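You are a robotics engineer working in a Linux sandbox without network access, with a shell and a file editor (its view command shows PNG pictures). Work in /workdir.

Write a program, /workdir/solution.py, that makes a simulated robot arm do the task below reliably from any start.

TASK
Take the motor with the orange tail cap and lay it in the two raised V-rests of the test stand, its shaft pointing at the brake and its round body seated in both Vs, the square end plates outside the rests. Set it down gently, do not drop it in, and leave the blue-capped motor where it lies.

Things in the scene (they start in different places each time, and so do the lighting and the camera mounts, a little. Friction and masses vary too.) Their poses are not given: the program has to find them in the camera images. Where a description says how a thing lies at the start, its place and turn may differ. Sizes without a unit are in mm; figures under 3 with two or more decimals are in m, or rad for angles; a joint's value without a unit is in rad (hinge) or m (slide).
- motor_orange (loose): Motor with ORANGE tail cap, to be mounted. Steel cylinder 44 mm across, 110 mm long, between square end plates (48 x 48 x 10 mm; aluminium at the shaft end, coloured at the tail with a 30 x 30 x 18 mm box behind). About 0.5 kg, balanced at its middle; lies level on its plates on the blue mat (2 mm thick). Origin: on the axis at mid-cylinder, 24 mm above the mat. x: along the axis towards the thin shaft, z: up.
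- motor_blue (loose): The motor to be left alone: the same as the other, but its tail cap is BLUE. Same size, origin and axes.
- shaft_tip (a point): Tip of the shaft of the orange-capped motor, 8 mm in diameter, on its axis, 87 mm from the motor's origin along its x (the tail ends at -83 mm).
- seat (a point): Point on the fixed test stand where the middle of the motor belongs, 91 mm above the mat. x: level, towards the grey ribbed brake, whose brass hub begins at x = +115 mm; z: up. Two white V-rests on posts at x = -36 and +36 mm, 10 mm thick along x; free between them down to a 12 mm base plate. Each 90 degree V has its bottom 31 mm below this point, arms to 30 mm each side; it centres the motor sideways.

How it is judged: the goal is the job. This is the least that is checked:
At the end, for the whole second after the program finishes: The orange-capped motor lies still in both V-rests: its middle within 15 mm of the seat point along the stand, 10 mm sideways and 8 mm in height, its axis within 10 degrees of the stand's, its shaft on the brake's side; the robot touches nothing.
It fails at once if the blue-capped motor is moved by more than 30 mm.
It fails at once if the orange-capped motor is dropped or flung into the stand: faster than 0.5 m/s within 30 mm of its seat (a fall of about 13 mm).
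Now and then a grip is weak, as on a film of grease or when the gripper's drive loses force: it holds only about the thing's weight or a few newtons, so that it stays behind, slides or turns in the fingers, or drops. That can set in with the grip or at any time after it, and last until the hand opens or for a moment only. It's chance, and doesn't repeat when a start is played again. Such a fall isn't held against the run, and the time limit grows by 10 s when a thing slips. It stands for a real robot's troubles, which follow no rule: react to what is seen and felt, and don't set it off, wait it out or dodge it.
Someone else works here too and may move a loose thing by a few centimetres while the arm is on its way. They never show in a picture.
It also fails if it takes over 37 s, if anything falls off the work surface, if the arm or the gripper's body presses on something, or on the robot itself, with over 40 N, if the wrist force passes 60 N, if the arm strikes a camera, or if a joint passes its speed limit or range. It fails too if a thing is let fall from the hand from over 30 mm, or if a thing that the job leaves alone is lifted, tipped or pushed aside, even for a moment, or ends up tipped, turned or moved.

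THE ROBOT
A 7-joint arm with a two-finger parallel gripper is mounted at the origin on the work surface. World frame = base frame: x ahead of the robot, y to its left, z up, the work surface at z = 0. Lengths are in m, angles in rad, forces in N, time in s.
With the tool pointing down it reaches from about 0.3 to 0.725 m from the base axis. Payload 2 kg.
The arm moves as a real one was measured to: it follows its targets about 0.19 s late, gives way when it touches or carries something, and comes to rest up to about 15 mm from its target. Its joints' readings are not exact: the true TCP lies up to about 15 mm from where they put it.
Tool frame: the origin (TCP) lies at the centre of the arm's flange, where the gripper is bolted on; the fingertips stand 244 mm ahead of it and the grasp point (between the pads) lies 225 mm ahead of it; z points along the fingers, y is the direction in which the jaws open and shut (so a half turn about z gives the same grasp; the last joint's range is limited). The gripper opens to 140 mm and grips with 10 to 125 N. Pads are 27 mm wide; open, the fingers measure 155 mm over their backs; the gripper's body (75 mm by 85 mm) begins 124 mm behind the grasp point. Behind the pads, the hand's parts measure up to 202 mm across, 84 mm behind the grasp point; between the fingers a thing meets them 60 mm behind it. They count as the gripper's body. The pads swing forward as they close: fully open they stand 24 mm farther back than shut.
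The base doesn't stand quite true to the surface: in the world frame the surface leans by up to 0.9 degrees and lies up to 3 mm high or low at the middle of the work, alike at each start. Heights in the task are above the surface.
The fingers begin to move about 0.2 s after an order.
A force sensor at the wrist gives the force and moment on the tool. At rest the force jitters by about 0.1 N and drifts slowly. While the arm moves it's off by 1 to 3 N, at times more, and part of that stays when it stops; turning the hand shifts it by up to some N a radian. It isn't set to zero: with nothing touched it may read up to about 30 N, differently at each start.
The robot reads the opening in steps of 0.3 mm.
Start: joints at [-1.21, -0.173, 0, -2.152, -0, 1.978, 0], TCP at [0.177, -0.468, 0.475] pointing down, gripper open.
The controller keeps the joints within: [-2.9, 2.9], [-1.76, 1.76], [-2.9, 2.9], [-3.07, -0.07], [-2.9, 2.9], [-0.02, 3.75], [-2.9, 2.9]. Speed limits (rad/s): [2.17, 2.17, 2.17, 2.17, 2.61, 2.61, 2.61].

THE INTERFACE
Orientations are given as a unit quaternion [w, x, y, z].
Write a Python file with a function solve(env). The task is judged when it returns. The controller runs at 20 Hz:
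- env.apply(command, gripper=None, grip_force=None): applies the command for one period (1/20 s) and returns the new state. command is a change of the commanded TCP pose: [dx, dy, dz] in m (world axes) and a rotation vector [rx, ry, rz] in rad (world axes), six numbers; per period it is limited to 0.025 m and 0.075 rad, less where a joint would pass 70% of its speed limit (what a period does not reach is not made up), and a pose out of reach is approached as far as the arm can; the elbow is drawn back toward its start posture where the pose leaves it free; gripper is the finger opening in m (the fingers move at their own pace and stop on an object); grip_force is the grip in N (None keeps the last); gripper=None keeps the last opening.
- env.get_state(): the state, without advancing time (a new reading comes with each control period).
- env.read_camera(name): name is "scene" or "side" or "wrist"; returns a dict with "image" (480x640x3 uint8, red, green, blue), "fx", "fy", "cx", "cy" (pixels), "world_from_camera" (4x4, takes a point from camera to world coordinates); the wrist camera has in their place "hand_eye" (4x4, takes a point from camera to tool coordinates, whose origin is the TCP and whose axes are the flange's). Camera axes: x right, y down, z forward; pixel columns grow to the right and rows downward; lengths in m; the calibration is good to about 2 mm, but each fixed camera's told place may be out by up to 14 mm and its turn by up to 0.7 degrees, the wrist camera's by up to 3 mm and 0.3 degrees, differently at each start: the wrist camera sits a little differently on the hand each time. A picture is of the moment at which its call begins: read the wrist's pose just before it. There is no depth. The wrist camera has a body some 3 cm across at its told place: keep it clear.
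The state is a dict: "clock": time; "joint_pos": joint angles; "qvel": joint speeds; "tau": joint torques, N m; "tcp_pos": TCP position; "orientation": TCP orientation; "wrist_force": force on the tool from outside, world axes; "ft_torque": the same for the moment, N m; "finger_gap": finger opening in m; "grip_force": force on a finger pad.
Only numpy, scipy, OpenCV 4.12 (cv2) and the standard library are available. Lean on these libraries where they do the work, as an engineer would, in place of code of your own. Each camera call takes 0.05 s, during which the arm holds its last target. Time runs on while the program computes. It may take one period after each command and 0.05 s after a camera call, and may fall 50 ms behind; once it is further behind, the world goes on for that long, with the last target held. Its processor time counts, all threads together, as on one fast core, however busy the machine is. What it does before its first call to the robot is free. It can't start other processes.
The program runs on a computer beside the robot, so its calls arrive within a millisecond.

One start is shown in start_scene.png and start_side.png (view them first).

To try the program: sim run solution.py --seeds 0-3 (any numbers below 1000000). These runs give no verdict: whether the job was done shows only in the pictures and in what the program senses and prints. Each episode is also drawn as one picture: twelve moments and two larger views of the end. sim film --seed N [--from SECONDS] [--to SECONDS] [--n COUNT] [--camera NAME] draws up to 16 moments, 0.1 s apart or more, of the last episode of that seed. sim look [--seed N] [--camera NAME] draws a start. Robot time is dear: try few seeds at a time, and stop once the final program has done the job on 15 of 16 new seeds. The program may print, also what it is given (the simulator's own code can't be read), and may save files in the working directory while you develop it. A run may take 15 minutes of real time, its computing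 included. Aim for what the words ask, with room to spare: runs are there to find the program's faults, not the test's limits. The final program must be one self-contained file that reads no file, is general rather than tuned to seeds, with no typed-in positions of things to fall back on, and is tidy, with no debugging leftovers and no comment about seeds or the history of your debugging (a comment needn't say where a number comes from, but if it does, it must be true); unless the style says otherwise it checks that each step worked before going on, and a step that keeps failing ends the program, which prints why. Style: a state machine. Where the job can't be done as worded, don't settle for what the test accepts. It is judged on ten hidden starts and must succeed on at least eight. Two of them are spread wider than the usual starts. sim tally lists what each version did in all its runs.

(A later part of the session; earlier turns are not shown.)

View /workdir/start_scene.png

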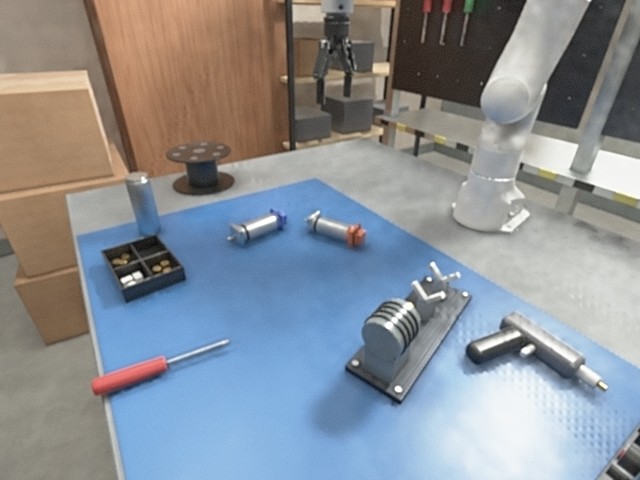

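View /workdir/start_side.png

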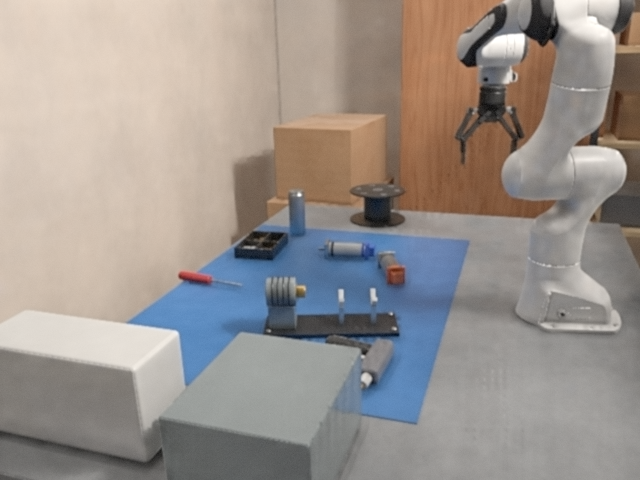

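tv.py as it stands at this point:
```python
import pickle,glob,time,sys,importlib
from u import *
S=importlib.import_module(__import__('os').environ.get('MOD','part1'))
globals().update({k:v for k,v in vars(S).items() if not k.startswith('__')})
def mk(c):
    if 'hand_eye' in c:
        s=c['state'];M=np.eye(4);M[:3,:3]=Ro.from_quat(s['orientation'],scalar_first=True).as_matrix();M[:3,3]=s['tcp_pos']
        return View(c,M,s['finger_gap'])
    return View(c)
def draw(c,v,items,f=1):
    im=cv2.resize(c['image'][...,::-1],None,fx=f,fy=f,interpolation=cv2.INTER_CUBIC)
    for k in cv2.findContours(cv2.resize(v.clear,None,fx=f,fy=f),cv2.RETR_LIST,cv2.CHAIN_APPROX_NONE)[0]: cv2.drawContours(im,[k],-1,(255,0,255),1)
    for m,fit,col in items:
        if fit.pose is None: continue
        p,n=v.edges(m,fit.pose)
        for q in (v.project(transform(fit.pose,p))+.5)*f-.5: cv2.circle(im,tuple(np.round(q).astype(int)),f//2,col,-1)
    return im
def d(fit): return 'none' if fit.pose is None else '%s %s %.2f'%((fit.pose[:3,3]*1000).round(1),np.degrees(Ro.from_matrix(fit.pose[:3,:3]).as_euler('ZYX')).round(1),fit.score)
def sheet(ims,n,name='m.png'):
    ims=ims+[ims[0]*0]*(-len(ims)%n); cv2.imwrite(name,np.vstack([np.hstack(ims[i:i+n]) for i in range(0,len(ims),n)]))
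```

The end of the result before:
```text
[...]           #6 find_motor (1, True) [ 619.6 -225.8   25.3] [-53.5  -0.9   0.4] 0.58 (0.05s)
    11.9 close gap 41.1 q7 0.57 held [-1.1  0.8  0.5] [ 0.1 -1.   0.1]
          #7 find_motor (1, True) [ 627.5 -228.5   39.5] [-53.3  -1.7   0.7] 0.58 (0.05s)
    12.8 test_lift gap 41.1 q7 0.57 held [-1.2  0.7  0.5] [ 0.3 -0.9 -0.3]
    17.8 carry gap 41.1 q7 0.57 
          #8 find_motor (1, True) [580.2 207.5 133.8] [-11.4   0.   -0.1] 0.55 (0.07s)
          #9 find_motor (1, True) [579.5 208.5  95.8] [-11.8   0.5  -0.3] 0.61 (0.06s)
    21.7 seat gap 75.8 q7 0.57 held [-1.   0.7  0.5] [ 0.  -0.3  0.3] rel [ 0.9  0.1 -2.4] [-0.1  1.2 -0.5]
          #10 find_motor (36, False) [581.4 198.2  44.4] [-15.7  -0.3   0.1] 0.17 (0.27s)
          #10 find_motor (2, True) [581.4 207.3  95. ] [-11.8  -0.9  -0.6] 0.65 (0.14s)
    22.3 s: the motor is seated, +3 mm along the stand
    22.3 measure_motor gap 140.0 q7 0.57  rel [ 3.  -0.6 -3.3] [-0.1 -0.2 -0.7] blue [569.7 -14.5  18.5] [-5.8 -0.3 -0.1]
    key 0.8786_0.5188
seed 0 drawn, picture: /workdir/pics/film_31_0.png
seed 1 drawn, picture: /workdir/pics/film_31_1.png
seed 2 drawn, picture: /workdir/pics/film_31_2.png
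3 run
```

View /workdir/pics/film_31_1.png

```bash
cd /workdir; cat > tl.py <<'E'
import sys
from tv import *
sh,log=pickle.load(open(f'data/run_{sys.argv[1]}.pkl','rb'))
for c,s in log:
    if float(sys.argv[2])<=s['clock']<=float(sys.argv[3]) and round(s['clock']*20)%int(sys.argv[4])==0:
        R=Ro.from_quat(s['orientation'],scalar_first=True)
        print('%.2f'%s['clock'],(c[:3]*1000).round(1),((s['tcp_pos']+R.apply([0,0,.225]))*1000).round(1),np.degrees((R*Ro.from_euler('x',np.pi)).as_euler('ZYX')).round(1),s['wrist_force'].round(1),'%.1f %.0f %.2f'%(s['finger_gap']*1000,s['grip_force'],np.linalg.norm(s['qvel'])))
E
python3 tl.py 0.8681_0.4873 0 23 3
```

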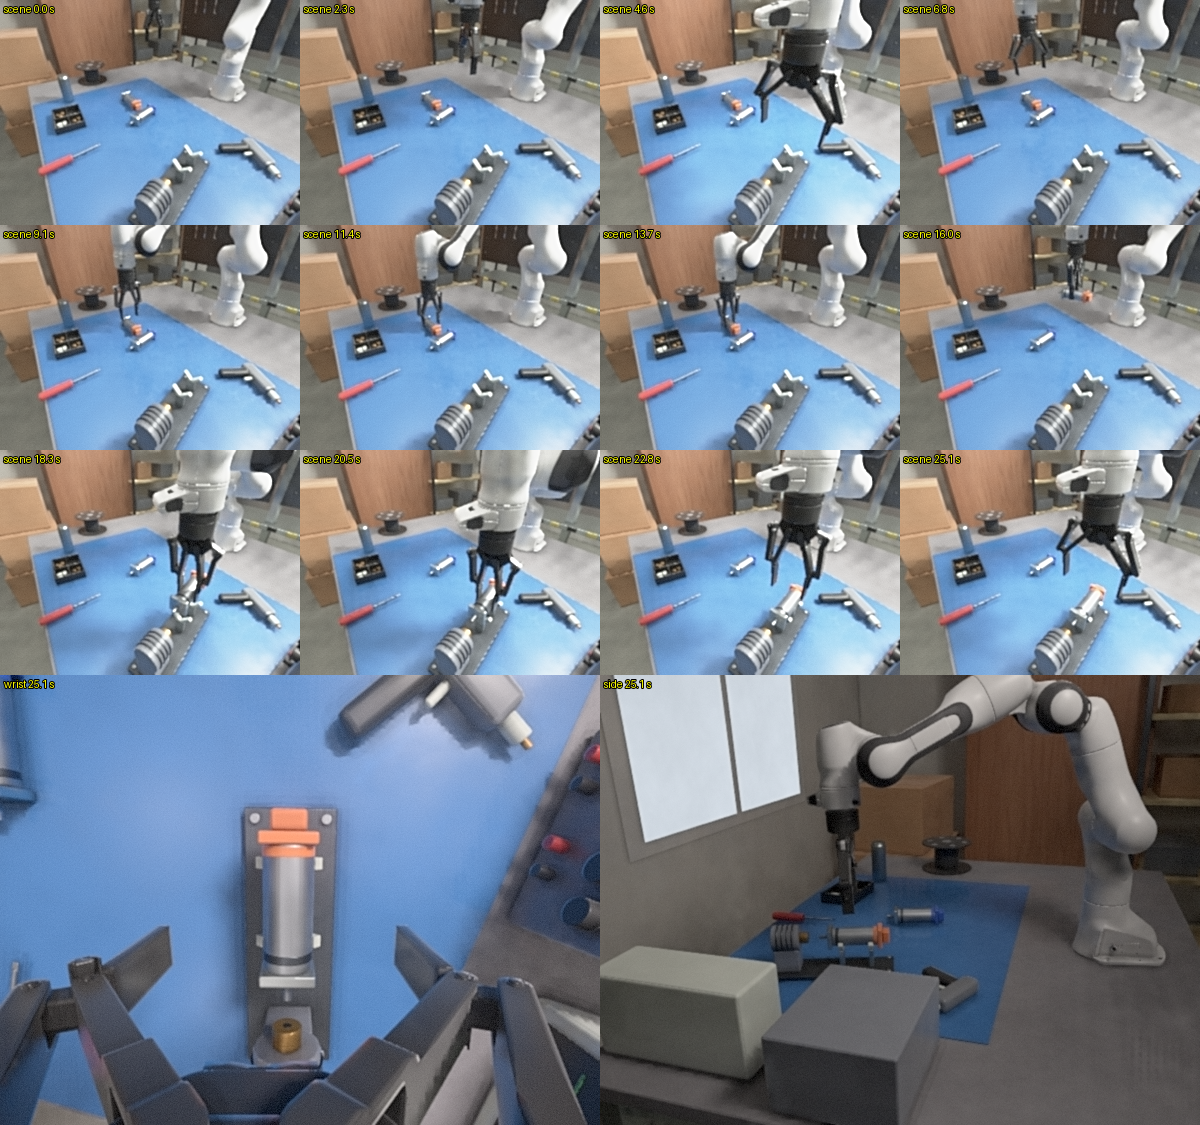

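```text
0.91 [ 0.6  1.  -0.1] [ 176.8 -468.2  250.9] [-69.3  -0.1  -0. ] [  2.1 -13.2  -6.3] 140.0 0 0.00
1.06 [ 4.7  8.1 -0.6] [ 177.4 -467.9  250.8] [-69.2  -0.1  -0. ] [  1.2 -14.   -5.7] 140.0 0 0.03
1.21 [ 9.5 16.9 -1.1] [ 184.8 -461.3  249. ] [-68.1   0.1  -0.1] [  1.  -14.7  -7. ] 140.0 0 0.29
1.36 [11.2 19.4 -1.3] [ 207.6 -431.8  244.5] [-64.    0.8  -0.4] [  2.1 -15.1  -5.3] 140.0 0 0.80
1.51 [11.2 19.4 -1.3] [ 246.2 -378.3  241.4] [-57.6   1.1  -0.4] [  2.3 -13.3  -5.7] 140.0 0 1.09
1.66 [11.2 19.4 -1.3] [ 284.9 -314.9  239.6] [-50.2   1.   -0.4] [ 2.2 -9.7 -7.4] 140.0 0 1.09
1.81 [11.2 19.4 -1.3] [ 317.3 -251.8  236.8] [-42.8   0.7  -0.5] [  2.1 -10.1  -4.1] 140.0 0 0.96
1.96 [11.2 19.4 -1.3] [ 346.  -190.8  233.2] [-35.8   0.7  -0.6] [  3.1 -11.7  -6.7] 140.0 0 0.85
2.11 [11.2 19.4 -1.3] [ 373.6 -131.3  229.6] [-29.1   0.7  -0.7] [  2.3 -10.9  -6.4] 140.0 0 0.82
2.26 [11.2 19.4 -1.3] [400.  -74.7 225.6] [-22.4  -0.   -1.2] [ 5.4 -9.7 -6.4] 140.0 0 0.85
2.41 [11.3 19.4 -1.3] [429.3 -17.4 223.3] [-15.7  -0.7  -1.4] [  3.2 -12.7  -4.8] 140.0 0 0.99
2.56 [11.3 19.4 -1.3] [460.   41.7 221.6] [-9.1 -0.9 -0.9] [ 3.  -9.2 -8.1] 140.0 0 1.25
2.71 [11.3 19.4 -1.3] [490.6  97.3 220. ] [-2.3 -1.  -1.2] [  3.2 -13.5  -5.2] 140.0 0 1.58
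2.86 [10.2 17.6 -1.2] [524.9 154.1 218.8] [ 4.8 -1.5 -1.3] [ 4.  -9.9 -7.2] 140.0 0 1.85
3.01 [ 5.7  9.8 -0.7] [560.  212.4 216.8] [11.5 -2.2 -0.8] [ 1.1 -9.2 -6.1] 140.0 0 1.93
3.16 [ 1.1  1.9 -0.1] [585.3 259.  211.4] [16.2 -1.8  0.1] [ 4.5 -9.3 -5.5] 140.0 0 1.49
3.31 [ 1.1 -0.3 -0.5] [600.5 280.7 201.8] [17.8 -1.2  0.9] [ 2.9 -8.2 -6.7] 140.0 0 0.74
3.46 [ 0.6 -0.   0.4] [607.7 283.6 195.5] [17.6 -0.7  0.9] [  2.8 -10.1  -6. ] 140.0 0 0.37
3.61 [-0.1  0.1  0.5] [612.2 279.8 195.9] [17.6 -0.6  0.4] [  3.1 -10.1  -7.3] 140.0 0 0.30
3.76 [-0.4  0.3  0.3] [615.2 277.5 198.3] [17.7 -0.7 -0.3] [  3.1 -10.1  -6.7] 140.0 0 0.26
3.91 [-0.6  0.3  0.1] [616.4 278.  198.9] [17.9 -0.7 -0.6] [  2.  -10.   -6.1] 140.0 0 0.25
4.06 [-0.6  0.1  0.2] [615.8 280.1 197.8] [18.  -0.6 -0.6] [ 2.8 -9.7 -6.2] 140.0 0 0.24
4.21 [-0.5 -0.1  0.3] [614.6 281.7 196.8] [18.  -0.4 -0.5] [  2.8 -10.4  -6.5] 140.0 0 0.23
4.36 [-0.5 -0.1  0.3] [613.9 282.4 197.6] [18.  -0.4 -0.5] [  2.7 -10.   -6.1] 140.0 0 0.22
4.51 [-0.4 -0.2  0.1] [613.4 282.5 199.5] [18.  -0.4 -0.5] [  2.5 -10.3  -6.2] 140.0 0 0.20
4.66 [-0.4 -0.2 -0.1] [613.1 282.4 201.3] [18.  -0.5 -0.4] [  2.8 -10.6  -6.3] 140.0 0 0.19
4.96 [-0.  -0.2 -0. ] [612.9 282.4 202.5] [18.1 -0.5 -0.5] [  2.3 -10.4  -6. ] 140.0 0 0.04
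5.11 [-0.9 -4.5 -0.3] [612.8 282.1 202.4] [17.9 -0.5 -0.5] [  2.8 -10.   -5.8] 140.0 0 0.12
5.26 [ -2.5 -12.7  -0.6] [611.4 276.4 201.3] [17.1 -0.1 -0.4] [ 2.6 -7.7 -7.6] 140.0 0 0.32
5.41 [ -3.4 -17.1  -0.8] [606.  252.4 199.2] [12.2  0.8 -0.6] [ 1.7 -9.6 -8.2] 140.0 0 0.83
5.56 [ -3.4 -17.3  -0.8] [600.  208.7 197.8] [ 3.1  1.3 -1. ] [  6.3 -10.   -5. ] 140.0 0 1.15
5.71 [ -3.4 -17.3  -0.8] [591.8 153.1 196.8] [-8.   1.3 -1.2] [  2.1 -11.6  -9.4] 140.0 0 1.19
5.86 [ -3.5 -17.4  -0.8] [580.1  96.4 195.5] [-19.6   1.2  -1.4] [  3.8 -12.2  -5.5] 140.0 0 1.12
6.01 [ -3.5 -17.4  -0.8] [566.8  42.8 193.6] [-31.3   1.1  -1.5] [  2.4 -12.1  -5.1] 140.0 0 1.03
6.16 [ -3.5 -17.4  -0.8] [553.4  -9.2 191.3] [-42.9   0.9  -1.6] [  4.4 -11.5  -7.1] 140.0 0 0.94
6.31 [ -3.6 -17.4  -0.8] [540.4 -60.8 189. ] [-54.5   0.8  -1.5] [  3.  -13.   -7.3] 140.0 0 0.87
6.46 [ -3.2 -15.2  -0.7] [ 527.8 -112.2  186.7] [-66.1   0.6  -1.4] [  2.6 -13.5  -7.5] 140.0 0 0.83
6.61 [-1.6 -7.6 -0.3] [ 515.3 -160.8  185.2] [-76.9   0.5  -1.2] [  1.  -14.1  -8. ] 140.0 0 0.69
6.76 [-0.2 -1.1 -0. ] [ 504.4 -195.5  185.4] [-84.7   0.5  -0.9] [  1.6 -15.8  -5.2] 140.0 0 0.39
6.91 [0. 0. 0.] [ 500.  -207.6  185.5] [-88.    0.6  -0.8] [  0.7 -14.6  -6.6] 140.0 0 0.15
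7.06 [ 1.1  0.6 -0.6] [ 500.9 -206.3  185.6] [-88.9   0.6  -0.8] [  1.8 -13.8  -6.5] 140.0 0 0.12
7.21 [ 0.9  0.2 -0.6] [ 504.4 -203.3  184.9] [-89.4   0.5  -0.5] [  1.1 -13.6  -6.4] 140.0 0 0.14
7.36 [ 0.6 -0.1 -0.4] [ 507.4 -201.7  182.7] [-89.7   0.3  -0.3] [  0.7 -13.6  -5.5] 140.0 0 0.12
7.51 [ 0.4 -0.2 -0.1] [ 509.  -201.6  180.2] [-89.9   0.3  -0.3] [  1.1 -13.8  -5.7] 140.0 0 0.10
7.66 [ 0.3 -0.2  0.1] [ 509.7 -202.3  178.5] [-90.1   0.2  -0.3] [  1.1 -13.8  -5.8] 140.0 0 0.08
7.81 [ 0.3 -0.1  0.2] [ 509.9 -202.7  178. ] [-90.2   0.2  -0.3] [  1.7 -13.3  -5.8] 140.0 0 0.07
7.96 [ 0.2 -0.1  0.2] [ 510.7 -203.2  178.6] [-90.2   0.2  -0.2] [  1.9 -13.5  -5.9] 140.0 0 0.07
8.25 [-0.8 -1.5 -0.3] [ 512.4 -203.7  179.5] [-90.2   0.2  -0. ] [  1.6 -13.5  -5.9] 140.0 0 0.02
8.40 [-1.6 -3.9 -5.8] [ 512.  -205.   179.3] [-90.3   0.2  -0.1] [  2.1 -12.8  -5.7] 130.2 0 0.06
8.55 [ -0.4  -0.1 -12.2] [ 512.2 -213.6  175.2] [-91.1  -0.    0.3] [  1.2 -12.7  -4.6] 92.6 0 0.32
8.70 [  0.    0.  -10.1] [ 512.2 -223.7  153. ] [-92.   -0.5   0.7] [  1.6 -14.4  -5.9] 76.2 0 0.68
8.85 [ 0.   0.  -1.8] [ 510.1 -225.7  116.4] [-92.2  -0.7   0.4] [  1.8 -15.   -6.6] 76.2 0 0.63
9.00 [-0.4  0.1  0. ] [ 508.  -223.9   90.1] [-92.   -0.6  -0.3] [  1.2 -13.8  -8.5] 76.2 0 0.24
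9.15 [-0.4  0.   0.5] [ 507.9 -223.2   84.6] [-92.   -0.5  -0.5] [  1.9 -13.7  -5.5] 76.2 0 0.05
9.30 [-0.4  0.   0.4] [ 508.4 -223.7   85.3] [-92.   -0.5  -0.4] [  1.7 -13.3  -5.9] 76.2 0 0.05
9.45 [-0.4  0.1  0.3] [ 508.7 -224.2   86.4] [-92.1  -0.5  -0.3] [  1.3 -13.4  -6.1] 76.2 0 0.05
9.60 [-0.5  0.1  0.2] [ 509.3 -224.5   87.9] [-92.   -0.5  -0.1] [  1.5 -13.1  -5.7] 76.2 0 0.05
9.75 [-0.5  0.2  0. ] [ 509.7 -224.6   89.1] [-91.9  -0.5   0. ] [  1.6 -13.4  -5.4] 76.2 0 0.05
9.90 [-0.5  0.1 -0.1] [ 509.  -224.2   89.5] [-91.8  -0.4   0.1] [  1.2 -13.6  -6. ] 76.2 0 0.05
10.05 [-0.3  0.1 -0.1] [ 507.4 -223.5   89.3] [-91.8  -0.3  -0. ] [  1.9 -13.3  -5.6] 76.2 0 0.05
10.21 [0. 0. 0.] [ 505.8 -222.8   89.2] [-91.7  -0.3  -0.1] [  1.8 -13.6  -5.7] 76.2 0 0.03
10.36 [-0.  0. -0.] [ 505.2 -222.5   89.3] [-91.7  -0.2  -0.1] [  1.6 -13.6  -6. ] 76.2 0 0.03
10.51 [-0.   0.2 -1.2] [ 505.2 -222.2   89.3] [-91.7  -0.2  -0.1] [  2.1 -13.7  -5.8] 76.2 0 0.03
10.66 [-0.   0.5 -3.3] [ 504.9 -221.7   88.5] [-91.6  -0.2  -0. ] [  1.6 -13.7  -5.7] 76.2 0 0.08
10.81 [ 0.   0.1 -4.4] [ 504.3 -220.2   85. ] [-91.2  -0.2   0.2] [  1.2 -13.2  -5.8] 76.2 0 0.20
10.96 [ 0.2 -0.3 -4.5] [ 502.9 -218.4   76.8] [-90.8  -0.3   0.4] [  1.4 -13.   -4.3] 76.2 0 0.25
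11.11 [ 0.3 -0.3 -4.3] [ 502.  -217.9   64.2] [-90.6  -0.4   0.5] [  0.9 -13.5  -5.5] 76.2 0 0.28
11.26 [ 0.4 -0.2 -2.9] [ 502.  -218.8   50.1] [-90.6  -0.4   0.4] [  2.  -13.2  -5.8] 76.2 0 0.28
11.41 [ 0.3 -0.1 -0.8] [ 502.2 -219.7   37.7] [-90.5  -0.5   0.3] [  2.2 -13.4  -7.6] 76.2 0 0.20
11.56 [ 0.4 -0.1 -0. ] [ 502.  -219.8   30.2] [-90.5  -0.4   0.2] [  1.5 -13.7  -6.5] 76.2 0 0.08
11.71 [ 0.4 -0.1 -0.2] [ 502.  -219.4   28.4] [-90.5  -0.4   0.1] [  1.5 -13.7  -6.4] 76.2 0 0.02
11.86 [ 0.3 -0.1 -0.4] [ 502.6 -219.2   28.7] [-90.5  -0.4   0.2] [  1.3 -13.6  -6. ] 76.2 0 0.02
12.01 [ 0.2 -0.1 -0.4] [ 503.2 -219.2   28.9] [-90.5  -0.4   0.3] [  1.9 -14.1  -6.1] 76.2 0 0.02
12.16 [ 0.2 -0.1 -0.4] [ 503.8 -219.4   28.4] [-90.5  -0.4   0.3] [  1.7 -13.6  -6.1] 76.2 0 0.03
12.31 [ 0.1 -0.1 -0.3] [ 504.4 -219.7   27.1] [-90.5  -0.3   0.3] [  1.7 -13.5  -5.9] 76.2 0 0.04
12.46 [0. 0. 0.] [ 504.9 -219.9   25.8] [-90.5  -0.3   0.3] [  1.2 -13.6  -5.6] 76.2 0 0.03
12.61 [0. 0. 0.] [ 505.2 -220.1   25.1] [-90.5  -0.3   0.3] [  1.4 -13.3  -5.6] 76.2 0 0.02
12.76 [0. 0. 0.] [ 506.3 -220.4   25.4] [-90.5  -0.3   0.4] [ -9.8 -10.9  15. ] 42.0 40 0.11
12.91 [0. 0. 0.] [ 507.2 -220.7   25.7] [-90.5  -0.4   0.5] [  1.1 -13.2  -4.9] 41.1 61 0.01
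13.06 [ 0.  -0.   0.6] [ 507.2 -220.7   25.7] [-90.5  -0.3   0.5] [  0.8 -13.4  -4.4] 41.1 61 0.01
13.21 [-0.   0.   3.4] [ 507.2 -220.7   25.7] [-90.5  -0.3   0.5] [  0.6 -13.3  -4.7] 41.1 61 0.01
13.36 [-0.   0.   3.9] [ 507.4 -220.8   25.9] [-90.5  -0.3   0.6] [  1.1 -13.4  -9.8] 41.1 61 0.01
13.51 [-0.1  0.   2. ] [ 508.6 -221.1   26.8] [-90.5  -0.4   0.7] [  1.2 -13.1 -11.9] 41.1 61 0.03
13.66 [-0.4  0.1  0.1] [ 511.  -221.9   30.9] [-90.5  -0.4   0.9] [  2.3 -13.6 -11.9] 41.1 61 0.09
13.81 [-0.5  0.2  0.1] [ 511.9 -222.3   35.5] [-90.5  -0.5   1.1] [  2.1 -13.8 -12.2] 41.1 61 0.06
13.96 [0.  0.  0.2] [ 511.8 -222.3   37.4] [-90.5  -0.5   1.1] [  1.2 -12.9 -12.1] 41.1 61 0.03
14.11 [ 0.  -0.   3.7] [ 511.5 -222.2   38.2] [-90.5  -0.4   1. ] [  1.6 -13.4 -12. ] 41.1 61 0.02
14.26 [ 0.1 -0.  11.1] [ 510.6 -221.7   41.1] [-90.5  -0.3   0.9] [  1.2 -14.1 -12.3] 41.1 61 0.19
14.41 [-0.1  0.  14.8] [ 509.3 -220.8   57.1] [-90.5  -0.1   0.4] [  1.  -12.4 -13.9] 41.1 61 0.60
14.56 [-2.8  0.3 12.2] [ 511.3 -221.1   93.9] [-90.5   0.1   0.3] [  1.2 -11.9 -14.1] 41.1 61 0.89
14.71 [-9.5  0.9  5.3] [ 511.6 -221.5  140.7] [-90.6   0.1   0.6] [  2.9 -12.8 -10.3] 41.1 61 0.80
14.86 [-14.2   1.3   0.5] [ 499.8 -220.6  175.9] [-90.2   0.1   1. ] [  3.3 -13.6  -7.6] 41.1 61 0.68
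15.01 [-14.7   1.4   0. ] [ 471.2 -219.3  188.7] [-89.6   0.3   0.8] [  3. -15.  -9.] 41.1 61 0.97
15.16 [-14.7   1.4   0. ] [ 427.4 -217.   186.6] [-88.8   0.8   0. ] [  1.7 -14.  -12.1] 41.1 61 1.16
15.31 [-13.6   1.9   0. ] [ 379.  -213.4  184. ] [-87.9   1.2  -0.8] [  0.7 -12.8 -14.3] 41.1 61 1.21
15.46 [-5.5  5.6  0. ] [ 332.4 -207.8  184.6] [-86.8   1.5  -1.4] [ -0.1 -14.2 -12.1] 41.1 61 1.20
15.61 [ 5.1 10.5 -0. ] [ 298.3 -195.2  186.4] [-84.3   1.8  -1.3] [ -1.  -14.5 -12.8] 41.1 61 0.97
15.76 [ 8.7 12.1 -0. ] [ 289.5 -173.7  187.4] [-79.1   1.2  -1. ] [ -0.6 -13.2 -13.9] 41.1 61 0.63
15.91 [ 8.8 12.2 -0. ] [ 303.4 -140.6  188.1] [-71.5   0.5  -1.1] [  3.  -14.6 -12.1] 41.1 61 0.71
16.06 [ 8.8 12.2 -0. ] [322.1 -99.3 188.1] [-63.3   0.5  -1.3] [  1.2 -14.7 -14.5] 41.1 61 0.75
16.21 [ 8.8 12.2 -0. ] [344.2 -61.9 189.4] [-55.1   0.4  -1.2] [  1.  -11.7 -13. ] 41.1 61 0.80
16.36 [ 8.9 12.3 -0. ] [368.8 -27.4 190.9] [-46.9   0.4  -1.1] [  1.8 -11.6 -11.8] 41.1 61 0.90
16.51 [ 8.9 12.3 -0. ] [394.2   7.1 191.9] [-38.7   0.5  -1.1] [  0.9 -13.5 -13.5] 41.1 61 0.97
16.66 [ 8.9 12.4 -0. ] [419.7  42.8 192.3] [-30.5   0.8  -1.1] [  2.  -13.4 -11.7] 41.1 61 1.04
16.81 [ 8.8 12.5 -0. ] [445.5  80.6 192.4] [-22.4   1.2  -0.8] [  2.6 -10.8 -12.4] 41.1 61 1.10
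16.96 [ 8.8 12.5 -0. ] [472.4 120.2 192.3] [-14.3   1.3   0. ] [  3.9 -11.7  -8.9] 41.1 61 1.16
17.11 [ 8.8 12.6 -0. ] [501.  158.7 191.6] [-6.1  0.9  0.6] [  3.2 -10.6 -12.1] 41.1 61 1.23
17.26 [ 7.6 10.9 -2. ] [527.1 195.5 190.9] [2.1 0.9 0.7] [  2.1 -12.3 -13.3] 41.1 61 1.35
17.41 [ 3.7  5.4 -6.2] [551.2 230.3 188.9] [9.8 1.  0.7] [  2.5 -11.  -11.7] 41.1 61 1.27
17.56 [ 0.5  0.7 -4.9] [570.9 257.3 177.5] [15.2  1.   0.8] [  4.5  -7.4 -11.8] 41.1 61 0.84
17.71 [ 1.2 -0.2 -0.5] [577.  268.1 156.6] [17.5  2.1  1. ] [  4.3  -7.3 -13.5] 41.1 61 0.40
17.86 [1.2 0.2 0. ] [578.2 267.  142.4] [18.2  3.1  0.9] [  3.9  -9.8 -12.8] 41.1 61 0.20
18.01 [ 0.7  0.4 -0.2] [583.5 264.9 141.5] [18.4  3.   0.7] [  2.5 -10.3 -12.7] 41.1 61 0.15
18.16 [ 0.3  0.4 -0.5] [588.9 265.  145.2] [18.5  2.4  0.6] [  3.1 -10.6 -11.4] 41.1 61 0.13
18.31 [ 0.1  0.3 -0.8] [591.1 266.1 146.5] [18.6  2.1  0.4] [  3.1 -10.4 -11.7] 41.1 61 0.12
18.46 [ 0.   0.2 -0.7] [591.1 266.8 144.5] [18.7  2.3  0.2] [  2.4 -10.5 -11.6] 41.1 61 0.11
18.61 [ 0.1  0.2 -0.4] [590.5 266.5 141.5] [18.8  2.5 -0.1] [  2.8  -9.8 -12.1] 41.1 61 0.09
18.76 [ 0.   0.2 -0.1] [590.5 265.8 139.5] [18.8  2.6 -0.2] [  2.9 -10.5 -12. ] 41.1 61 0.08
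18.91 [-0.   0.2  0. ] [590.9 265.4 138.8] [18.8  2.7 -0.4] [  3.  -10.7 -12.2] 41.1 61 0.08
19.06 [-0.1  0.2  0. ] [591.5 265.4 139. ] [18.9  2.6 -0.6] [  2.7 -10.6 -12.2] 41.1 61 0.07
19.21 [0. 0. 0.] [592.1 265.7 139.2] [18.9  2.5 -0.7] [  2.7 -10.5 -11.9] 41.1 61 0.05
19.36 [-0.   0.  -0.1] [592.3 265.6 139.2] [19.   2.5 -0.8] [  2.9 -10.4 -12.1] 41.1 61 0.06
19.51 [-0.1  0.  -0.6] [592.6 265.  139. ] [19.   2.4 -1. ] [  3.  -10.4 -11.9] 41.1 61 0.06
19.66 [-0.2  0.1 -1.3] [593.2 264.6 138.7] [19.   2.4 -1.1] [  2.2 -10.6 -11.6] 41.1 61 0.06
19.81 [-0.3  0.1 -1.5] [594.1 265.  137. ] [19.   2.3 -1.2] [  3.1 -11.2 -11.9] 41.1 61 0.08
19.96 [-0.4 -0.  -1.5] [595.1 266.2 133.4] [19.   2.2 -1.1] [  2.6 -10.1 -11.6] 41.1 61 0.09
20.11 [-0.5 -0.1 -1.5] [595.9 267.5 129. ] [19.   2.2 -1.1] [  2.4  -9.8 -12.3] 41.1 61 0.10
20.26 [-0.5 -0.2 -1.5] [596.1 268.2 124.2] [19.   2.1 -1. ] [  3.   -9.8 -12. ] 41.1 61 0.11
20.41 [-0.5 -0.2 -1.5] [595.1 268.1 119.5] [19.  2. -1.] [  2.6  -9.8 -12.5] 41.1 61 0.13
20.56 [-0.3 -0.2 -1.5] [593.9 267.7 115. ] [19.   2.  -0.9] [  2.7 -10.6 -11.9] 41.1 61 0.13
20.71 [-0.2 -0.1 -1.5] [592.7 267.2 110.6] [19.   1.9 -0.9] [  2.9 -10.5 -11.5] 41.1 61 0.12
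20.86 [-0.1 -0.  -1.5] [591.8 266.9 106.4] [19.   1.9 -0.8] [  2.5 -10.9 -12.2] 41.1 61 0.11
21.01 [-0.  -0.  -1.5] [591.3 267.  102.1] [19.   1.8 -0.7] [  2.2  -9.  -10. ] 41.1 61 0.11
21.16 [-0.  -0.2 -1.5] [591.3 269.5  99.6] [19.   1.6 -0.5] [  2.7  -9.2 -10.8] 41.1 61 0.08
21.31 [0. 0. 0.] [591.3 270.3  98.5] [19.   1.5 -0.4] [  0.8 -10.2  -5.1] 41.1 61 0.03
21.61 [0. 0. 0.] [591.5 270.3  98.4] [19.   1.5 -0.4] [  0.6 -10.2  -4.8] 41.1 61 0.02
21.76 [0. 0. 0.] [592.7 269.9  98.2] [18.9  1.3 -0.4] [  2.8 -10.   -5.9] 63.5 0 0.05
21.91 [0. 0. 0.] [594.4 268.5  98.3] [18.9  1.1 -0.5] [  2.3 -10.6  -6.1] 75.8 0 0.02
22.06 [0.  0.  1.6] [594.8 268.   98.3] [18.9  1.1 -0.5] [  2.5 -10.3  -6.4] 75.8 0 0.02
22.21 [0.1 0.1 8.4] [594.7 268.2  98.5] [18.9  1.1 -0.5] [  2.7 -10.2  -6.7] 75.8 0 0.02
22.36 [-0.  0. 10.] [598.  269.9 105.8] [18.9  0.4 -0.5] [  2.4 -10.8  -7.6] 75.8 0 0.16
22.51 [0.  0.  6.6] [601.1 271.1 129.9] [18.9 -0.1 -0.5] [  2.5 -11.9  -5.9] 75.8 0 0.51
22.66 [0.  0.  0.6] [602.1 271.6 161.1] [18.8 -0.4 -0.5] [  3.1 -11.7  -3.9] 75.8 0 0.40
22.81 [-0.3 -0.1  0. ] [602.  271.9 178.6] [18.8 -0.8 -0.4] [  2.9 -10.1  -4.3] 75.8 0 0.11
22.96 [-0.3 -0.2 -0. ] [600.  271.1 179.7] [18.8 -0.5 -0.4] [ 2.9 -9.7 -5.5] 75.8 0 0.06
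```

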